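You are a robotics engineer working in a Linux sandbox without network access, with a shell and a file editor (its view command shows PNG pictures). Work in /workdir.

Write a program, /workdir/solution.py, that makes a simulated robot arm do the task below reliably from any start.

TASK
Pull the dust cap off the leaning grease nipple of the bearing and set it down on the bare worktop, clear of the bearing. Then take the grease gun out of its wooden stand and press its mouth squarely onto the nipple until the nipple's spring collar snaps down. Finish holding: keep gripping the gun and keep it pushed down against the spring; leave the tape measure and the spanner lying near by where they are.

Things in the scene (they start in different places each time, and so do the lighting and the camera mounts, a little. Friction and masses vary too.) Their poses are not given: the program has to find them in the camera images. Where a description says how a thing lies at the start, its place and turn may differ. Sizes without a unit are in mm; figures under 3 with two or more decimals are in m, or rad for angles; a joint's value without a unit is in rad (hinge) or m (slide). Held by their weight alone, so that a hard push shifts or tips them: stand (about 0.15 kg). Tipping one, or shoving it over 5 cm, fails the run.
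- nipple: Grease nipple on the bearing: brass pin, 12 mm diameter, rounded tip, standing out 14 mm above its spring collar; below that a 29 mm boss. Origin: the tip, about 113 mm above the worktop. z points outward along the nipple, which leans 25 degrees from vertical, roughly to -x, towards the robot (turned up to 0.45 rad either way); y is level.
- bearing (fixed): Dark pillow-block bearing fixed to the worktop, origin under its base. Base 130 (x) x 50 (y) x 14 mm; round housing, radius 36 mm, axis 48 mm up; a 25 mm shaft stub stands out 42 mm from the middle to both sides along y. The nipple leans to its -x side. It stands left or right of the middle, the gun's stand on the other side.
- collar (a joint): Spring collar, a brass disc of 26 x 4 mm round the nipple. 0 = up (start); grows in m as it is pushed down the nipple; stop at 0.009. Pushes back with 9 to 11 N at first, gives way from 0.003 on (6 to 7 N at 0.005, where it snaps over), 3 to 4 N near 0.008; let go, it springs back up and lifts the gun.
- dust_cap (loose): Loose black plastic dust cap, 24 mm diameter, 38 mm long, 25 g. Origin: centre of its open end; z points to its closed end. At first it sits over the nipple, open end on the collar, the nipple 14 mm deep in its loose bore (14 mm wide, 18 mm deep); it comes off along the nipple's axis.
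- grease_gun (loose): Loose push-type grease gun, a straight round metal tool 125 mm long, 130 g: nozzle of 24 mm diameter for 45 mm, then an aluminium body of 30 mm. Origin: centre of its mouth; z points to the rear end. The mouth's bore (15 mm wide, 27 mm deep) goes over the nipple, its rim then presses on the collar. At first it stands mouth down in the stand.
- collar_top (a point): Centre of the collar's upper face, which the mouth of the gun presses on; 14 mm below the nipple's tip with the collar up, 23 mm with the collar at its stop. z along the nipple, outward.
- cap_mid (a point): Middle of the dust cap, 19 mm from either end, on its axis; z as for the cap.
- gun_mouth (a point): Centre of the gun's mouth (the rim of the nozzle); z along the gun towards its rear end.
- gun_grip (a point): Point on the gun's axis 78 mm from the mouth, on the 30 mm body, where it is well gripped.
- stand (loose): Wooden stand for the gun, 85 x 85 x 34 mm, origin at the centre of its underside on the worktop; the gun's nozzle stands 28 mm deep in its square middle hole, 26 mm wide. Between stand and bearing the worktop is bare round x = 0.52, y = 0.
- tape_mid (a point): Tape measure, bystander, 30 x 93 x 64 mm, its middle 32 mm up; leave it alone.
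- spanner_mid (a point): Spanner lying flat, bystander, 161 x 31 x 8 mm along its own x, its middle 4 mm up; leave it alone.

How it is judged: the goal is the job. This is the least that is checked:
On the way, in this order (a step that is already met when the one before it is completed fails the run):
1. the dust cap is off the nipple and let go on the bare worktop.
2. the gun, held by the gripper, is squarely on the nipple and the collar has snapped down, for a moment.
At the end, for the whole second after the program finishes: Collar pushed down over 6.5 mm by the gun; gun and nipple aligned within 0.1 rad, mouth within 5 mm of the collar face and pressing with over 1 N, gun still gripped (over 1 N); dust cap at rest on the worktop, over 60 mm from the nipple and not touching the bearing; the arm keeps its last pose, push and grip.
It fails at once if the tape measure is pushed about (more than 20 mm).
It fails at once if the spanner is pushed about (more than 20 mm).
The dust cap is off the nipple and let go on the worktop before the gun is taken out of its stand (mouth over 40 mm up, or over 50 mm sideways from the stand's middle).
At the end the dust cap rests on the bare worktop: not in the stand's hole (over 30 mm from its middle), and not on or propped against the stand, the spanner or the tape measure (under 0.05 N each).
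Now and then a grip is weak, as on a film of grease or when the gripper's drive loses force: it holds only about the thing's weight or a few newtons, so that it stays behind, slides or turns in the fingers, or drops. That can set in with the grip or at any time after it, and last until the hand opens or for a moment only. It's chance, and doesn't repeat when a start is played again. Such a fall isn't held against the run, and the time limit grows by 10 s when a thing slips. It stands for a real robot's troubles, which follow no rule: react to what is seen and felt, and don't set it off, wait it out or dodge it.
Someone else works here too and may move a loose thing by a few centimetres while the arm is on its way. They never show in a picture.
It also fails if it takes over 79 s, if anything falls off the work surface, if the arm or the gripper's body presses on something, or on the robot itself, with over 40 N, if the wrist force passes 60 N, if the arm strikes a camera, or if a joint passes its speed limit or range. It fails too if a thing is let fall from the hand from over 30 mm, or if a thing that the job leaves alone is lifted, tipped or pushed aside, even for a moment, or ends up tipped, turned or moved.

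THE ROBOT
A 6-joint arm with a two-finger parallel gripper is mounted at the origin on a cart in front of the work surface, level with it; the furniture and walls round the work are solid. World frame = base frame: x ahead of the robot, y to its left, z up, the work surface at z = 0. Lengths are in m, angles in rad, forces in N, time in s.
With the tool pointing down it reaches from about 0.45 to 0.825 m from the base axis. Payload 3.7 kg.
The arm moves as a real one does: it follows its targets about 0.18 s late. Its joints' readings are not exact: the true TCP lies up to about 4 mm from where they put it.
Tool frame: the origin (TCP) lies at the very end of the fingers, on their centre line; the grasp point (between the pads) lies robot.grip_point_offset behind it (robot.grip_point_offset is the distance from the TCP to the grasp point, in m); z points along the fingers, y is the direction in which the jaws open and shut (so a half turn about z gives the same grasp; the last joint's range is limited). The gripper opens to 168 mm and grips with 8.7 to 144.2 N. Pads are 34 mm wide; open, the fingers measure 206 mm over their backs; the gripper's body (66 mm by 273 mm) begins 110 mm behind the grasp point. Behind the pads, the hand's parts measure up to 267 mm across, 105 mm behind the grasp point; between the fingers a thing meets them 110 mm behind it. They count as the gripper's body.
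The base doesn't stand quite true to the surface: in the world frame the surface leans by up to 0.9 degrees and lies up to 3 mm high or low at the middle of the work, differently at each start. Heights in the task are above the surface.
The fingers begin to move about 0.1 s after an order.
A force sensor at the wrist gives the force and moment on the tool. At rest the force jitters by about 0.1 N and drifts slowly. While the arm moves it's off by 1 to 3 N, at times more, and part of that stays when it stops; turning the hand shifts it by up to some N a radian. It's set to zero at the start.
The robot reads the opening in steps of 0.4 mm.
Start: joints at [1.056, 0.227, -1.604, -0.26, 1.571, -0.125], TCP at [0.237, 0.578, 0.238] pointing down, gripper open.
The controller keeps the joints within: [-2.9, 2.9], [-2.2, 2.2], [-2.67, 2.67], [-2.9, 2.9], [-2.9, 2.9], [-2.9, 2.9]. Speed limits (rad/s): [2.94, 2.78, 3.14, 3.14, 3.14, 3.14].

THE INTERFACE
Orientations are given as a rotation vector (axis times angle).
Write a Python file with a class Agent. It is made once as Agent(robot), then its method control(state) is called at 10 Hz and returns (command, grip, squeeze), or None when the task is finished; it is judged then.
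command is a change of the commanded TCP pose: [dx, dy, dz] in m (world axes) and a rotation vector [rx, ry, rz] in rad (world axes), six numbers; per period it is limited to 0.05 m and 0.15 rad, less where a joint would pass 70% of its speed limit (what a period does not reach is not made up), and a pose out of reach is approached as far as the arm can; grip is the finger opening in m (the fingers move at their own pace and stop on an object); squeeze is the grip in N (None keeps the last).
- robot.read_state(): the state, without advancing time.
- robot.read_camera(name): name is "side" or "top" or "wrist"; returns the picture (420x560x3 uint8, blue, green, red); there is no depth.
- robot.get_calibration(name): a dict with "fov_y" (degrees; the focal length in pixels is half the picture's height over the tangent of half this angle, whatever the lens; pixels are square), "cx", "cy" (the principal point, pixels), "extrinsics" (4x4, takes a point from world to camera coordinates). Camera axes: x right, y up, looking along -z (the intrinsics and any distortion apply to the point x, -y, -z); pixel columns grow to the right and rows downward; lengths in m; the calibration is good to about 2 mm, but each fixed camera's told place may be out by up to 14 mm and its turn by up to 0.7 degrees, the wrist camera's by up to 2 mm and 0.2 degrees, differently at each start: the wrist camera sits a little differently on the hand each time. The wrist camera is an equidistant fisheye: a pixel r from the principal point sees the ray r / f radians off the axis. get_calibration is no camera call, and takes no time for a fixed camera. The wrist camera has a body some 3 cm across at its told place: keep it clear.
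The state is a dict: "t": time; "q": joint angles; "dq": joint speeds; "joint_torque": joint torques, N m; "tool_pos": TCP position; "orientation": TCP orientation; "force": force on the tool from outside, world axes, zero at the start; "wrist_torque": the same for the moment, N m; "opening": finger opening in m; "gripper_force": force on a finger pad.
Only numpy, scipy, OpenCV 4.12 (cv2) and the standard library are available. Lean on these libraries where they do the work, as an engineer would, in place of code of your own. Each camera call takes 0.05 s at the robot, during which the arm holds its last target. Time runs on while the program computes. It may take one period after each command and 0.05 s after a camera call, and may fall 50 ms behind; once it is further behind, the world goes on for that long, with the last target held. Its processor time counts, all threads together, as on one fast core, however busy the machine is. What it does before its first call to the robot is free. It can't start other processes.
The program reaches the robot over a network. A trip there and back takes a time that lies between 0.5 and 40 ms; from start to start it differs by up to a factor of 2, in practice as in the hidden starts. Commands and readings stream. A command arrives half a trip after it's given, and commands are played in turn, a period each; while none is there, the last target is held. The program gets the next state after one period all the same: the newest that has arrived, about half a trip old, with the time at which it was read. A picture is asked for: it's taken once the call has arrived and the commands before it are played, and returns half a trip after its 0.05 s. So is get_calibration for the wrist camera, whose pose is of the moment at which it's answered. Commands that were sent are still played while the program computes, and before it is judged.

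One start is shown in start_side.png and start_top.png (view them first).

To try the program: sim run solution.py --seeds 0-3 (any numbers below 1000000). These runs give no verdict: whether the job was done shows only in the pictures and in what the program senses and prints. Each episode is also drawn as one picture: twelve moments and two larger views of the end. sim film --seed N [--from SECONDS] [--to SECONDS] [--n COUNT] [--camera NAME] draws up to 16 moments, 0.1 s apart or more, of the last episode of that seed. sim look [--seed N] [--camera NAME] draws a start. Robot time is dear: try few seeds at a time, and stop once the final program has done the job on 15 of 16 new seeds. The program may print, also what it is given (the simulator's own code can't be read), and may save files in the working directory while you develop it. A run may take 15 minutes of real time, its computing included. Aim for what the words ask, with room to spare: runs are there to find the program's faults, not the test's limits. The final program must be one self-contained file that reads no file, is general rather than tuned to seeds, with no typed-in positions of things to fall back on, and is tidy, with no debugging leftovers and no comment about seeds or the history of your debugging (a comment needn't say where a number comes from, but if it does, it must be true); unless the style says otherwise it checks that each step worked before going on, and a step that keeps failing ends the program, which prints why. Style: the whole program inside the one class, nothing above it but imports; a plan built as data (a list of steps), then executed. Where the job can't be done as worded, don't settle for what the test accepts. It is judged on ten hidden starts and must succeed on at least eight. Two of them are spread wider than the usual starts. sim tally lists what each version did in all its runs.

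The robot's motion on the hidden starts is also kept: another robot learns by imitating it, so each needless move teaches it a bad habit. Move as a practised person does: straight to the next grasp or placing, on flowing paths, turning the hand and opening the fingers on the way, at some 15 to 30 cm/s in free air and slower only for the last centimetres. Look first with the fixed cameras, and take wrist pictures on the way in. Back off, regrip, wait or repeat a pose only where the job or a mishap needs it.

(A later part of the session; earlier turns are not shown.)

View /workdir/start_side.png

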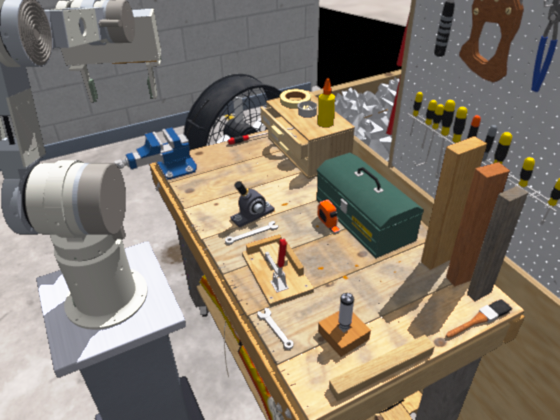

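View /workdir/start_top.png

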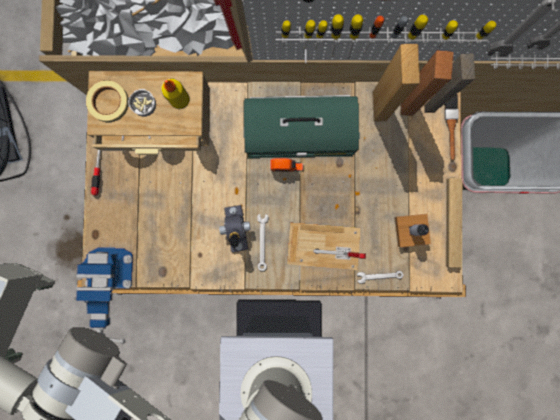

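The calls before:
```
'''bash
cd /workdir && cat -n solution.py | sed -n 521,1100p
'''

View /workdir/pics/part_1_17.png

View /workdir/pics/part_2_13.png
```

```text
   521	        middle = self.apply(cap, np.array([[0, 0, self.cap["length"] / 2]]))
   522	        return (self.room_at(middle) > 0.035 and self.gap(middle, self.FURNISHINGS) > 0.03
   523	                and np.linalg.norm(middle[0] - self.stand["pose"][:3, 3]) > 0.1
   524	                and np.linalg.norm(middle[0] - self.bearing["pose"][:3, 3]) > 0.1)
   525	
   526	    # ---------------------------------------------------------------- motion
   527	
   528	    def tool(self):
   529	        return self.pose(self.state["tool_pos"], self.state["orientation"])
   530	
   531	    def command(self, target):
   532	        turn = cv2.Rodrigues(target[:3, :3] @ self.target[:3, :3].T)[0].ravel()
   533	        move = target[:3, 3] - self.target[:3, 3]
   534	        self.target = target
   535	        return np.r_[move, turn]
   536	
   537	    def halt(self):
   538	        """The command to stop; if the hand is pressing on something, right where it is."""
   539	        pressing = np.linalg.norm(self.state["force"] - self.rest_force) > 0.5 * self.BUMP_FORCE
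   540	        return self.command(self.tool() if pressing else self.target)
   541	
   542	    def go_to(self, pose):
   543	        self.set_path([], [pose])
   544	        yield from self.follow()
   545	
   546	    def set_path(self, departure, arrival):
   547	        """Lays a path with rounded corners: slow through the departure and arrival poses, fast between."""
   548	        first = [self.coordinates(pose) for pose in [self.target] + departure]
   549	        last = [self.coordinates(pose) for pose in arrival]
   550	        between = self.detour(first[-1], last[0])
   551	        corners = np.array(first + between + last)
   552	        legs = np.diff(corners, axis=0)
   553	        lengths, turns = np.linalg.norm(legs[:, :3], axis=1), np.linalg.norm(legs[:, 3:], axis=1)
   554	        speeds = np.clip(lengths / 0.55, self.NEAR, 0.2)
   555	        free = slice(len(departure), len(departure) + len(between) + 1)
   556	        speeds[free] = np.clip(lengths[free].sum() / 0.4, self.NEAR, self.FAST)
   557	        times = np.r_[0, np.cumsum(np.maximum(lengths / speeds, turns / self.TURN_RATE) + 1e-6)]
   558	        fine = self.PERIOD / 5
   559	        clock = np.arange(-0.3, times[-1] + 0.4, fine)
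   560	        path = np.stack([np.interp(clock, times, column) for column in corners.T], axis=1)
   561	        for window in (21, 11):
   562	            path = uniform_filter1d(path, window, axis=0, mode="nearest")
   563	        self.path = path[7::5]
   564	        self.path[-1] = corners[-1]
   565	        steps = np.linalg.norm(np.diff(self.path[:, :3], axis=0), axis=1)
   566	        self.to_go = np.r_[np.cumsum(steps[::-1])[::-1], 0]
   567	        self.final_leg = lengths[-1]
   568	        self.progress = 0
   569	        self.goal = arrival[-1]
   570	        self.correction = np.zeros(6)
   571	        self.rest_force = self.state["force"]
   572	
   573	    def follow(self, until=-1.0, check=lambda: None):
   574	        """Plays the path until that much of it is left, bending it towards the latest goal."""
   575	        end = len(self.path) - 1
   576	        while self.to_go[min(self.progress, end)] > until:
   577	            error = self.coordinates(self.goal) - self.path[-1] - self.correction
   578	            off = np.linalg.norm(error * [1, 1, 1, 0.2, 0.2, 0.2])
   579	            if self.progress > end and off < 0.0003:
   580	                return
   581	            self.check_held()
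   582	            check()
   583	            if np.linalg.norm(self.state["force"] - self.rest_force) > self.BUMP_FORCE:
   584	                raise self.Mishap("the hand met something")
   585	            self.correction += error * min(0.6 if off > 0.001 else 1.0, 0.012 / (off + 1e-9))
   586	            index = min(self.progress, end)
   587	            if off < 0.01 or self.to_go[index] > self.final_leg:
   588	                self.progress += 1
   589	            yield self.command(self.pose_at(self.path[index] + self.correction))
   590	
   591	    def detour(self, start, end):
   592	        """No way point, or the one that best keeps the hand clear between two poses."""
   593	        length = np.linalg.norm(end[:3] - start[:3])
   594	        sag = np.array([0, 0, 0.01, 0, 0, 0])       # rounding the corners lowers the path
   595	
   596	        def cost(between):
   597	            corners = [start] + between + [end]
   598	            samples = [self.pose_at(a + (b - a) * s - sag) for a, b in zip(corners, corners[1:])
   599	                       for s in np.linspace(0, 1, 3 + int(np.linalg.norm(b[:3] - a[:3]) / 0.03))[1:]]
   600	            longer = np.linalg.norm(np.diff(corners, axis=0)[:, :3], axis=1).sum() - length
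   601	            return self.strain(samples[:-1], self.held, passing=True) + 2 * longer
   602	
   603	        direct = cost([])
   604	        if direct < 0.1 or length < 0.08:
   605	            return []
   606	        options = [[start + (end - start) * share + [out, 0, up, 0, 0, 0]] for share in (0.2, 0.5, 0.8)
   607	                   for out, up in ((0.04, 0), (0.09, 0), (0, 0.03), (0, 0.06), (0.04, 0.04))]
   608	        costs = [cost(option) for option in options]
   609	        return options[int(np.argmin(costs))] if min(costs) < direct else []
   610	
   611	    def cheapest(self, options):
   612	        """Of (choice, tool poses, extra cost), the choice that is clear, in reach and least turn away."""
   613	        roll = self.arm(self.target)["roll"]
   614	        return min(options, key=lambda option: self.strain(option[1]) + option[2]
   615	                   + 0.1 * abs(self.arm(option[1][-1])["roll"] - roll))[0]
   616	
   617	    def strain(self, tools, held=None, passing=False):
   618	        """0 for poses that are well clear and well within reach; about 1 at a touch or a limit.
   619	
   620	        The fingers need to keep off the bearing and the gun only in passing.
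   621	        """
   622	        limit = max(max((0.25 - arm["span"]) / 0.07, (arm["span"] - 0.6) / 0.045, (abs(arm["bend"]) - 0.8) / 0.4,
   623	                        (abs(arm["roll"]) - 2.5) / 0.3, (0.24 - arm["height"]) / 0.08, 0.0)
   624	                    for arm in map(self.arm, tools))
   625	        tips = self.finger_points if held is None else np.r_[self.finger_points, self.apply(held, self.foot_points)]
   626	        body, tips = (np.concatenate([self.apply(tool, points) for tool in tools]) for points in (self.body_points, tips))
   627	        fixed = np.r_[self.FURNISHINGS, self.tape_box]
   628	        everything = np.r_[fixed, self.work_boxes()]
   629	        gap = min(self.gap(tips, everything if passing else fixed), self.gap(body, everything),
   630	                  body[:, 2].min() - 0.045)
   631	        return limit ** 2 + max(1 - gap / 0.035, 0.0) ** 2
   632	
   633	    def work_boxes(self):
   634	        """Keep-out boxes round the bearing, the nipple and the stand with the gun, if it is in there."""
   635	        bearing, stand = self.bearing["pose"][:3, 3], self.stand["pose"][:3, 3]
   636	        lifted = self.item is self.gun and self.held is not None
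   637	        height = 0.132 if self.gun["site"] is self.in_stand and not lifted else 0.034
   638	        return np.array([[bearing - [0.06, 0.04, 0], bearing + [0.06, 0.04, 0.085]],
   639	                         [self.collar()[:3, 3] - 0.015, self.collar()[:3, 3] + 0.015],
   640	                         [stand - [0.02, 0.02, 0], stand + [0.02, 0.02, height]]])
   641	
   642	    @staticmethod
   643	    def gap(points, boxes):
   644	        """Least distance from the points to the boxes, negative inside."""
   645	        outside = np.maximum(boxes[:, 0] - points[:, None], points[:, None] - boxes[:, 1])
   646	        return (np.linalg.norm(np.maximum(outside, 0), axis=2) + np.minimum(outside.max(axis=2), 0)).min()
   647	
   648	    @staticmethod
   649	    def arm(tool):
   650	        """The arm's posture for a tool pose: shoulder to joint 4, that joint's height, wrist bend and roll.
   651	
   652	        The link lengths were fitted to the arm's own joint and pose readings.
   653	        """
   654	        x, y, z = tool[:3, 3] - 0.3134 * tool[:3, 2]
   655	        base = np.arctan2(y, x) - np.arcsin(0.078 / max(np.hypot(x, y), 0.08))
   656	        radial, across = np.array([[np.cos(base), np.sin(base), 0], [-np.sin(base), np.cos(base), 0]])
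   657	        pitch = np.arctan2(tool[:3, 2] @ radial, -tool[2, 2])
   658	        link = radial * np.cos(pitch) + [0, 0, np.sin(pitch)]
   659	        joint = np.array([x, y, z]) - 0.2302 * link
   660	        return {"span": np.hypot(max(joint @ radial, 0.0), joint[2] - 0.3096), "height": joint[2],
   661	                "bend": np.arcsin(np.clip(tool[:3, 2] @ across, -1, 1)),
   662	                "roll": np.arctan2(-link @ tool[:3, 1], link @ tool[:3, 0])}
   663	
   664	    def coordinates(self, tool):
   665	        """Position, tilt from pointing down (2) and yaw; the yaw never wraps past the wrist's stop."""
   666	        axis = tool[:3, 2]
   667	        tilt = np.array([axis[1], -axis[0], 0])
   668	        tilt *= np.arccos(np.clip(-axis[2], -1, 1)) / (np.linalg.norm(tilt) + 1e-12)
   669	        heading = cv2.Rodrigues(-tilt)[0] @ tool[:3, 0]
   670	        azimuth = np.arctan2(tool[1, 3], tool[0, 3]) - 0.15
   671	        yaw = azimuth + (np.arctan2(heading[1], heading[0]) - azimuth + np.pi) % (2 * np.pi) - np.pi
   672	        return np.r_[tool[:3, 3], tilt[:2], yaw]
   673	
   674	    def pose_at(self, c):
   675	        return self.pose(c[:3], [c[3], c[4], 0]) @ self.pose(turn=[0, 0, c[5]]) @ self.flip
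   676	
   677	    # ---------------------------------------------------------------- vision
   678	
   679	    def build_models(self):
   680	        """A model is a list of layers, front to back: (colour that marks it, convex solids)."""
   681	        def cylinder(radius, low, high, frame=np.eye(4)):
   682	            angles = np.linspace(0, 2 * np.pi, 28, endpoint=False)
   683	            return self.apply(frame, np.array([[radius * np.cos(a), radius * np.sin(a), z]
   684	                                               for z in (low, high) for a in angles]))
   685	
   686	        def box(x, y, z):
   687	            return np.array(list(itertools.product(x, y, z)), float)
   688	
   689	        self.flip = self.pose(turn=[np.pi, 0, 0])
   690	        nipple = self.pose([0, 0, 0.048], [0, -self.LEAN, 0])
   691	        shaft = self.pose([0, 0, 0.048], [np.pi / 2, 0, 0])
   692	        collar = self.collar_on_bearing = nipple @ self.pose([0, 0, self.COLLAR])
   693	        base = np.r_[box((-0.0643, 0.0643), (-0.0243, 0.0243), (0.001, 0.012)),
   694	                     box((-0.063, 0.063), (-0.023, 0.023), (0, 0.014))]
   695	        block = ("grey", [base, cylinder(0.0357, -0.0213, 0.0213, shaft),
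   696	                          cylinder(0.0125, -0.0417, 0.0417, shaft), cylinder(0.0145, 0.03, 0.045, nipple)])
   697	        disc = cylinder(0.013, -0.004, 0, collar)
   698	        pin = np.concatenate([cylinder(0.006 * np.cos(a), 0, 0.008 + 0.006 * np.sin(a), collar)
   699	                              for a in (0, 0.5, 1.0, 1.4)])
   700	        self.capped_model = [("dark", [cylinder(0.012, 0, 0.0375, collar)]), (None, [disc]), block]
   701	        self.bare_model = [("brass", [disc, pin]), block]
   702	        self.cap_model = [("dark", [cylinder(0.012, 0, 0.0375)])]
   703	        band, nozzle = cylinder(0.015, 0.1185, 0.124), cylinder(0.012, 0, 0.045)
   704	        self.gun_model = [("dark", [band]), ("grey", [cylinder(0.015, 0.045, 0.123), nozzle])]
   705	        # Between the fingers the gun shows the edges of its two dark bands, and its nozzle.
   706	        self.held_model = [("dark", [band]), (None, [cylinder(0.0152, 0.06, 0.117)]),
   707	                           ("light", [cylinder(0.015, 0.052, 0.06)]), ("grey", [cylinder(0.015, 0.045, 0.052), nozzle])]
   708	        self.stand_model = [("grey", [cylinder(0.015, 0.051, 0.1285)]),
   709	                            ("brown", [box((-0.0425, 0.0425), (-0.0425, 0.0425), (0, 0.034))])]
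   710	        self.finger = box((-0.018, 0.018), (-0.001, 0.021), (-0.1, 0.001))
   711	        self.palm = [box((0, 0.028), (y, y + 0.034), (-0.1215, -0.16)) for y in np.linspace(-0.136, 0.102, 8)]
   712	        camera = [[0.105, 0, -0.21]]
   713	        self.body_points = np.r_[box((-0.033, 0.033), np.linspace(-0.136, 0.136, 9), (-0.117, -0.2)), camera]
   714	        self.finger_points = box((-0.017, 0.017), (-0.052, -0.018, 0.018, 0.052), (0, -0.04, -0.08))
   715	        self.foot_points = box((-0.011, 0.011), (-0.011, 0.011), (0, 0.035))
   716	
   717	    def view(self, name, extrinsics):
   718	        """A camera's picture as colour maps that shadows hardly change, with its geometry."""
   719	        picture = self.robot.read_camera(name)
   720	        blue, green, red = cv2.split(cv2.GaussianBlur(picture.astype(np.float32), (0, 0), 0.6))
   721	        total = blue + green + red + 30
   722	        light, redness = np.sqrt(total / 18), (red - green) / total / 0.07
   723	        calibration = self.calibration[name]
   724	        return {"grey": (blue - red) / total / 0.12, "brass": (green - blue) / total / 0.15,
   725	                "red": redness, "brown": redness - 0.35 * light, "light": light, "dark": -light,
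   726	                "from_world": self.flip @ extrinsics, "fisheye": name == "wrist",
   727	                "hidden": None, "tolerance": 1.0,
   728	                "focal": picture.shape[0] / 2 / np.tan(np.radians(calibration["fov_y"]) / 2),
   729	                "centre": np.array([calibration["cx"], calibration["cy"]])}
   730	
   731	    def top_view(self):
   732	        return self.view("top", self.calibration["top"]["extrinsics"] @ self.pose(self.top_error))
   733	
   734	    def wrist_view(self):
   735	        """A wrist picture, with the hand's pose at the moment of exposure and a mask of the hand."""
   736	        before, start = self.state["t"], self.tool()
   737	        view = self.view("wrist", np.linalg.inv(self.mount))
   738	        self.state = self.robot.read_state()
   739	        interval = max(self.state["t"] - before, 0.05)
   740	        share = 1 - self.PICTURE_AGE / interval
   741	        motion = np.linalg.inv(start) @ self.tool()
   742	        view["tool"] = start @ self.pose(share * motion[:3, 3], share * cv2.Rodrigues(motion[:3, :3])[0].ravel())
   743	        velocity = start[:3, :3] @ motion[:3, 3] / interval
   744	        view["tolerance"] += 5 * np.linalg.norm(velocity)
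   745	        smear = 0.01 * velocity
   746	        view["smear"] = np.outer(np.r_[smear, 0, 0, 0], np.r_[smear, 0, 0, 0])  # from the moment's uncertainty
   747	        view["hidden"] = np.zeros(view["grey"].shape, np.uint8)
   748	        view["hidden"][round(view["centre"][1]) + 110:] = 1
< truncated lines 229-309 >
...en_in_stand(self, view):
   830	        if view["fisheye"]:
   831	            return self.track(view, self.stand_model, self.stand)
   832	        stand = self.find_on_bench(view, self.stand_model)
   833	        if stand is None or not self.fit(view, self.stand_model, stand, (2,))[2][0] > 0.45:
   834	            return False
   835	        self.stand.update(stand)
   836	        return True
   837	
   838	    def find_fallen(self, view, item):
   839	        """Tries the thing's model on each grey patch that was not there at the start; an estimate or None."""
   840	        radius, length = item["width"] / 2, item["length"]
   841	        new = (self.bench_maps(view, radius)["grey"] > 0.75) & ~self.grey_at_start
   842	        new = cv2.morphologyEx(new.astype(np.uint8), cv2.MORPH_OPEN, np.ones((4, 4), np.uint8))
   843	        best, found = 0.65, None
   844	        for contour in cv2.findContours(new, cv2.RETR_LIST, cv2.CHAIN_APPROX_NONE)[0]:
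   845	            if not 0.25 < cv2.contourArea(contour) * self.CELL ** 2 / (2 * radius * length) < 3:
   846	                continue
   847	            mean, axes = cv2.PCACompute(contour[:, 0, ::-1] * self.CELL + self.MAP_CORNER, None)
   848	            ground = np.r_[mean[0], 0] + self.UP * self.level(np.r_[mean[0], 0])
   849	            heading = np.arctan2(axes[0, 1], axes[0, 0])
   850	            guesses = [self.pose(ground, [0, 0, heading + turn]) @ self.pose([length / 2, 0, radius], [0, -np.pi / 2, 0])
   851	                       for turn in ((0, np.pi) if item is self.gun else (0, 1.0, -1.0))]
   852	            for guess in guesses + ([self.pose(ground)] if item is self.cap else []):
   853	                reaches = (12, 8, 4, 2) if view["fisheye"] else (5, 3, 2)
   854	                pose, _, support = self.fit(view, item["model"], self.estimate(guess, 0.01, 0.02, 0.3, 0.002), reaches)
   855	                score = np.nan_to_num(support[[0, -1]]) @ [0.3, 0.7]
   856	                if score > best:
   857	                    best, found = score, self.estimate(pose, 0.008, 0.05, 0.15, 0.003)
   858	        return found
   859	
   860	    def look_at_nipple(self):
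   861	        """Updates the gun's pose in the hand and the bearing's pose; says if the bearing was seen."""
   862	        view = self.wrist_view()
   863	        self.track_held(view)
   864	        for _, solids in self.gun_model:
   865	            for solid in solids:
   866	                self.paint(view, view["hidden"], self.apply(view["tool"] @ self.held, solid * [1.15, 1.15, 1]))
   867	        return self.track(view, self.bare_model, self.bearing, search=False)
   868	
   869	    def in_hand(self, held, across=0.0006, along=0.001, swing=0.01, pivot=None):
   870	        """An estimate in the tool frame, for a thing that can slide and swing between the pads."""
   871	        lever = -held[:3, 2] * (self.grip_height(held) if pivot is None else pivot)
   872	        turns = [np.r_[np.cross(held[:3, k], lever), held[:3, k]] for k in range(3)]
   873	        shifts = [np.r_[held[:3, k], 0, 0, 0] for k in range(3)]
   874	        root = np.array(shifts + turns).T * [across, 0.0015, along, 0.005, swing, 1e-4]
   875	        return {"pose": held, "covariance": root @ root.T}
   876	
   877	    def track_held(self, view, search=True):
   878	        """Measures the gun's pose in the hand; gives how far it has slipped since it was last known."""
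   879	        view = dict(view, from_world=view["from_world"] @ view["tool"], tolerance=1.0)
   880	        known = self.held_prior["pose"]
   881	
   882	        def attempt(prior, reaches):
   883	            pose, _, support = self.fit(view, self.held_model, prior, reaches)
   884	            between_pads = abs((np.linalg.inv(pose) @ [0, 0, -self.robot.grip_point_offset, 1])[0]) < 0.018
   885	            plausible = between_pads and 0.04 < self.grip_height(pose) < 0.135
   886	            return plausible * np.nan_to_num(support, nan=0.6).mean(), pose
   887	
   888	        score, self.held = attempt(self.held_prior, (4, 2) if search else (10, 5, 2))
   889	        if search and score < 0.65:
   890	            pivot = self.pose([0, 0, self.grip_height(known)])
   891	            best, slipped = 0.0, known
   892	            for swing, slide in itertools.product((0, -0.2, 0.2), (0.012, -0.01, 0.024, 0, 0.036)):
   893	                start = known @ pivot @ self.pose(turn=[0, swing, 0]) @ np.linalg.inv(pivot) @ self.pose([0, 0, -slide])
   894	                result, pose = attempt(self.in_hand(start, 0.0005, 0.008, 0.12), (9, 4, 2))
   895	                if result > best:
   896	                    best, slipped = result, pose
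   897	                if best > 0.77:
   898	                    break
   899	            if best > max(score + 0.15, 0.6):
   900	                self.held, self.held_prior = slipped, self.in_hand(slipped)
   901	            elif score < 0.45:
   902	                self.held = known
   903	        return np.linalg.norm((self.held - known)[:3, 3] * [1, 0, 1])
   904	
   905	    def match(self, view, model, guesses, radius):
   906	        """Slides the model's silhouettes over the colour maps; gives the best score and pose."""
   907	        middle = self.apply(guesses[0], np.concatenate(model[-1][1]).mean(axis=0))
   908	        centre = np.rint(self.pixels(view, middle[None])[0])
   909	        scale = view["focal"] / np.linalg.norm(self.apply(view["from_world"], middle))
   910	        everything = np.concatenate([solid for _, solids in model for solid in solids])
   911	        ring = max(2, round(0.008 * scale))
   912	        half = ring + 1 + int(max(abs(self.pixels(view, self.apply(guess, everything)) - centre).max()
   913	                                  for guess in guesses))
   914	        slide = round(radius * scale)
   915	        model, maps = [layer for layer in model if layer[0] is not None], []
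   916	        for colour, _ in model:
   917	            area = cv2.getRectSubPix(view[colour], (2 * (half + slide) + 1,) * 2, tuple(centre))
   918	            maps.append(np.clip(area - np.percentile(area[::3, ::3], 40), 0, 2 if colour == "dark" else 1))
   919	        best = -np.inf, None
   920	        for guess in guesses:
   921	            score, front = 0, np.zeros((2 * half + 1,) * 2, bool)
   922	            for (colour, solids), area in zip(model, maps):
   923	                shape = np.zeros(front.shape, np.uint8)
   924	                for solid in solids:
   925	                    self.paint(view, shape, self.apply(guess, solid), centre - half)
   926	                inside = (shape > 0) & ~front
   927	                front |= shape > 0
   928	                around = (cv2.dilate(shape, None, iterations=ring) > 0) & ~front
   929	                if inside.any() and around.any():
   930	                    kernel = (inside / inside.sum() - around / around.sum()).astype(np.float32)
   931	                    score = score + cv2.matchTemplate(area, kernel, cv2.TM_CCORR) * np.sqrt(inside.sum())
   932	            _, peak, _, place = cv2.minMaxLoc(score)
   933	            if peak > best[0]:
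   934	                found = self.on_level(view, self.pixels(view, middle[None])[0] + place - slide, middle[2])
   935	                best = peak, self.shifted(guess, found - middle)
   936	        return best
   937	
   938	    def track(self, view, model, estimate, search=True):
   939	        """Updates the estimate from a wrist picture, searching round it if need be; says if it was seen."""
   940	        camera = np.linalg.inv(view["from_world"])[:3, 3]
   941	        prior = dict(estimate)
   942	        if estimate["seen_from"] is not None:
   943	            drift = 0.0004 + 0.006 * np.linalg.norm(camera - estimate["seen_from"])
   944	            prior["covariance"] = estimate["covariance"] + view["smear"] + np.diag([drift] * 3 + [0.002] * 3) ** 2
   945	        pose, covariance, support = self.fit(view, model, prior, (8, 4, 2))
   946	        if search and not self.convincing(support):
   947	            place, turn = estimate["pose"][:3, 3], self.shifted(estimate["pose"], -estimate["pose"][:3, 3])
   948	            guesses = [self.pose(place, [0, 0, yaw]) @ turn for yaw in (0, -0.3, 0.3)]
   949	            prior = self.estimate(self.match(view, model, guesses, 0.07)[1], 0.008, 0.008, 0.2, 0.003)
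   950	            pose, covariance, support = self.fit(view, model, prior, (10, 6, 3, 2))
   951	        if not self.convincing(support):
   952	            return False
   953	        estimate.update(pose=pose, covariance=covariance + view["smear"], seen_from=camera)
   954	        return True
   955	
   956	    @staticmethod
   957	    def convincing(support):
   958	        return support[-1] > 0.65 and support.min() > 0.5
   959	
   960	    def outline(self, view, model, pose):
   961	        """Visible outline of each layer: points on the model, their pixels and outward normals."""
   962	        to_camera = view["from_world"] @ pose
   963	        spacing = 3 if view["fisheye"] else 1.5
   964	
   965	        def flat(points):
   966	            seen = self.apply(to_camera, points)
   967	            return (view["focal"] * seen[:, :2] / np.maximum(seen[:, 2:], 0.02)).astype(np.float32)
   968	
   969	        hulls, layers = [], []
   970	        for _, solids in model:
   971	            rims = [solid[cv2.convexHull(flat(solid), returnPoints=False)[:, 0]] for solid in solids]
   972	            hulls += [flat(rim) for rim in rims]
   973	            points, tangents = [], []
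   974	            for own, rim in enumerate(rims, len(hulls) - len(rims)):
   975	                lengths = np.linalg.norm(np.roll(hulls[own], -1, 0) - hulls[own], axis=1)
   976	                starts = np.r_[0, np.cumsum(lengths)]
   977	                along = np.arange(spacing / 2, starts[-1], spacing)
   978	                side = np.searchsorted(starts, along) - 1
   979	                tangent = (np.roll(rim, -1, 0) - rim)[side]
   980	                point = rim[side] + tangent * ((along - starts[side]) / lengths[side])[:, None]
   981	                visible = np.ones(len(point), bool)
   982	                for hull in hulls[:own] + hulls[own + 1:]:
   983	                    visible &= [cv2.pointPolygonTest(hull, p, True) < -2 for p in flat(point).tolist()]
   984	                points.append(point[visible])
   985	                tangents.append(tangent[visible])
   986	            points, tangents = np.concatenate(points), np.concatenate(tangents)
   987	            pixels = self.pixels(view, self.apply(pose, points))
   988	            along = self.pixels(view, self.apply(pose, points + 0.01 * tangents)) - pixels
   989	            normals = along[:, ::-1] * [1, -1] / np.linalg.norm(along, axis=1)[:, None]
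   990	            keep = np.ones(len(points), bool)
   991	            if view["hidden"] is not None and len(points):
   992	                keep = self.sample(view["hidden"], pixels + 2 * normals, outside=1) == 0
   993	            layers.append((points[keep], pixels[keep], normals[keep]))
   994	        return layers
   995	
   996	    def edges(self, view, model, pose, reach):
   997	        """For each outline point, the nearby edge where its layer's colour ends."""
   998	        steps = np.arange(-reach - 1, reach + 1.1, 0.5)
   999	        places = (steps[:-3] + steps[3:]) / 2
  1000	        found = [(np.zeros((0, 3)), np.zeros((0, 2)), np.zeros((0, 2)), np.zeros(0, bool), np.zeros(0, int))]
  1001	        for layer, (points, pixels, normals) in enumerate(self.outline(view, model, pose)):
  1002	            if len(points) and model[layer][0] is not None:
  1003	                profile = self.sample(view[model[layer][0]], pixels[:, None] + normals[:, None] * steps[:, None])
  1004	                drop = profile[:, :-3] - profile[:, 3:]
  1005	                peak = np.clip((drop * np.exp(-0.5 * (places / reach) ** 2)).argmax(axis=1), 1, len(places) - 2)
  1006	                a, b, c = (drop[np.arange(len(peak)), peak + k] for k in (-1, 0, 1))
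  1007	                place = places[peak] + 0.5 * np.clip(0.5 * (a - c) / np.minimum(a - 2 * b + c, -1e-6), -1, 1)
  1008	                found.append((points, pixels + normals * place[:, None], normals, b > 0.2 / view["tolerance"],
  1009	                              np.full(len(points), layer)))
  1010	        return [np.concatenate(column) for column in zip(*found)]
  1011	
  1012	    def fit(self, view, model, prior, reaches):
  1013	        """Pose that puts the outline on the picture's edges, its covariance, and each layer's support.
  1014	
  1015	        The support is the share of the outline that lies on an edge, or NaN for a layer out of sight.
  1016	        """
  1017	        root = np.linalg.cholesky(prior["covariance"])
  1018	        noise = 0.6 * view["tolerance"] ** 1.5
  1019	
  1020	        def moved(x):
  1021	            change = root @ x[:6]
  1022	            pose = self.shifted(prior["pose"], change[:3])
  1023	            pose[:3, :3] = cv2.Rodrigues(change[3:])[0] @ pose[:3, :3]
  1024	            return pose
  1025	
  1026	        def misses(x):
  1027	            """Pixels from outline to edge; the last unknown is the edges' common outward bias."""
  1028	            return ((self.pixels(view, self.apply(moved(x), points)) - edges) * normals).sum(axis=1) + 0.2 * x[6]
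  1029	
  1030	        def residuals(x):
  1031	            miss, knee = misses(x)[strong], view["tolerance"] * reach / 4
  1032	            return np.r_[np.sign(miss) * np.sqrt(np.log1p((miss / knee) ** 2)) * knee / noise, x]
  1033	
  1034	        x = np.zeros(7)
  1035	        for reach in reaches:
  1036	            points, edges, normals, strong, layers = self.edges(view, model, moved(x), reach)
  1037	            solution = least_squares(residuals, x, method="lm", max_nfev=40, xtol=1e-3, ftol=1e-3)
  1038	            x = solution.x
  1039	        good = strong & (abs(misses(x)) < view["tolerance"])
  1040	        support = np.array([good[layers == k].mean() if (layers == k).sum() > 6 else np.nan
  1041	                            for k in range(len(model)) if model[k][0] is not None])
  1042	        covariance = root @ np.linalg.inv(solution.jac.T @ solution.jac)[:6, :6] @ root.T
  1043	        return moved(x), covariance, support
  1044	
  1045	    # ---------------------------------------------------------------- poses
  1046	
  1047	    @staticmethod
  1048	    def pose(place=(0, 0, 0), turn=(0, 0, 0)):
  1049	        pose = np.eye(4)
  1050	        pose[:3, :3], pose[:3, 3] = cv2.Rodrigues(np.array(turn, float))[0], place
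  1051	        return pose
  1052	
  1053	    @staticmethod
  1054	    def shifted(pose, shift):
  1055	        pose = pose.copy()
  1056	        pose[:3, 3] += shift
  1057	        return pose
  1058	
  1059	    @staticmethod
  1060	    def apply(pose, points):
  1061	        return points @ pose[:3, :3].T + pose[:3, 3]
```

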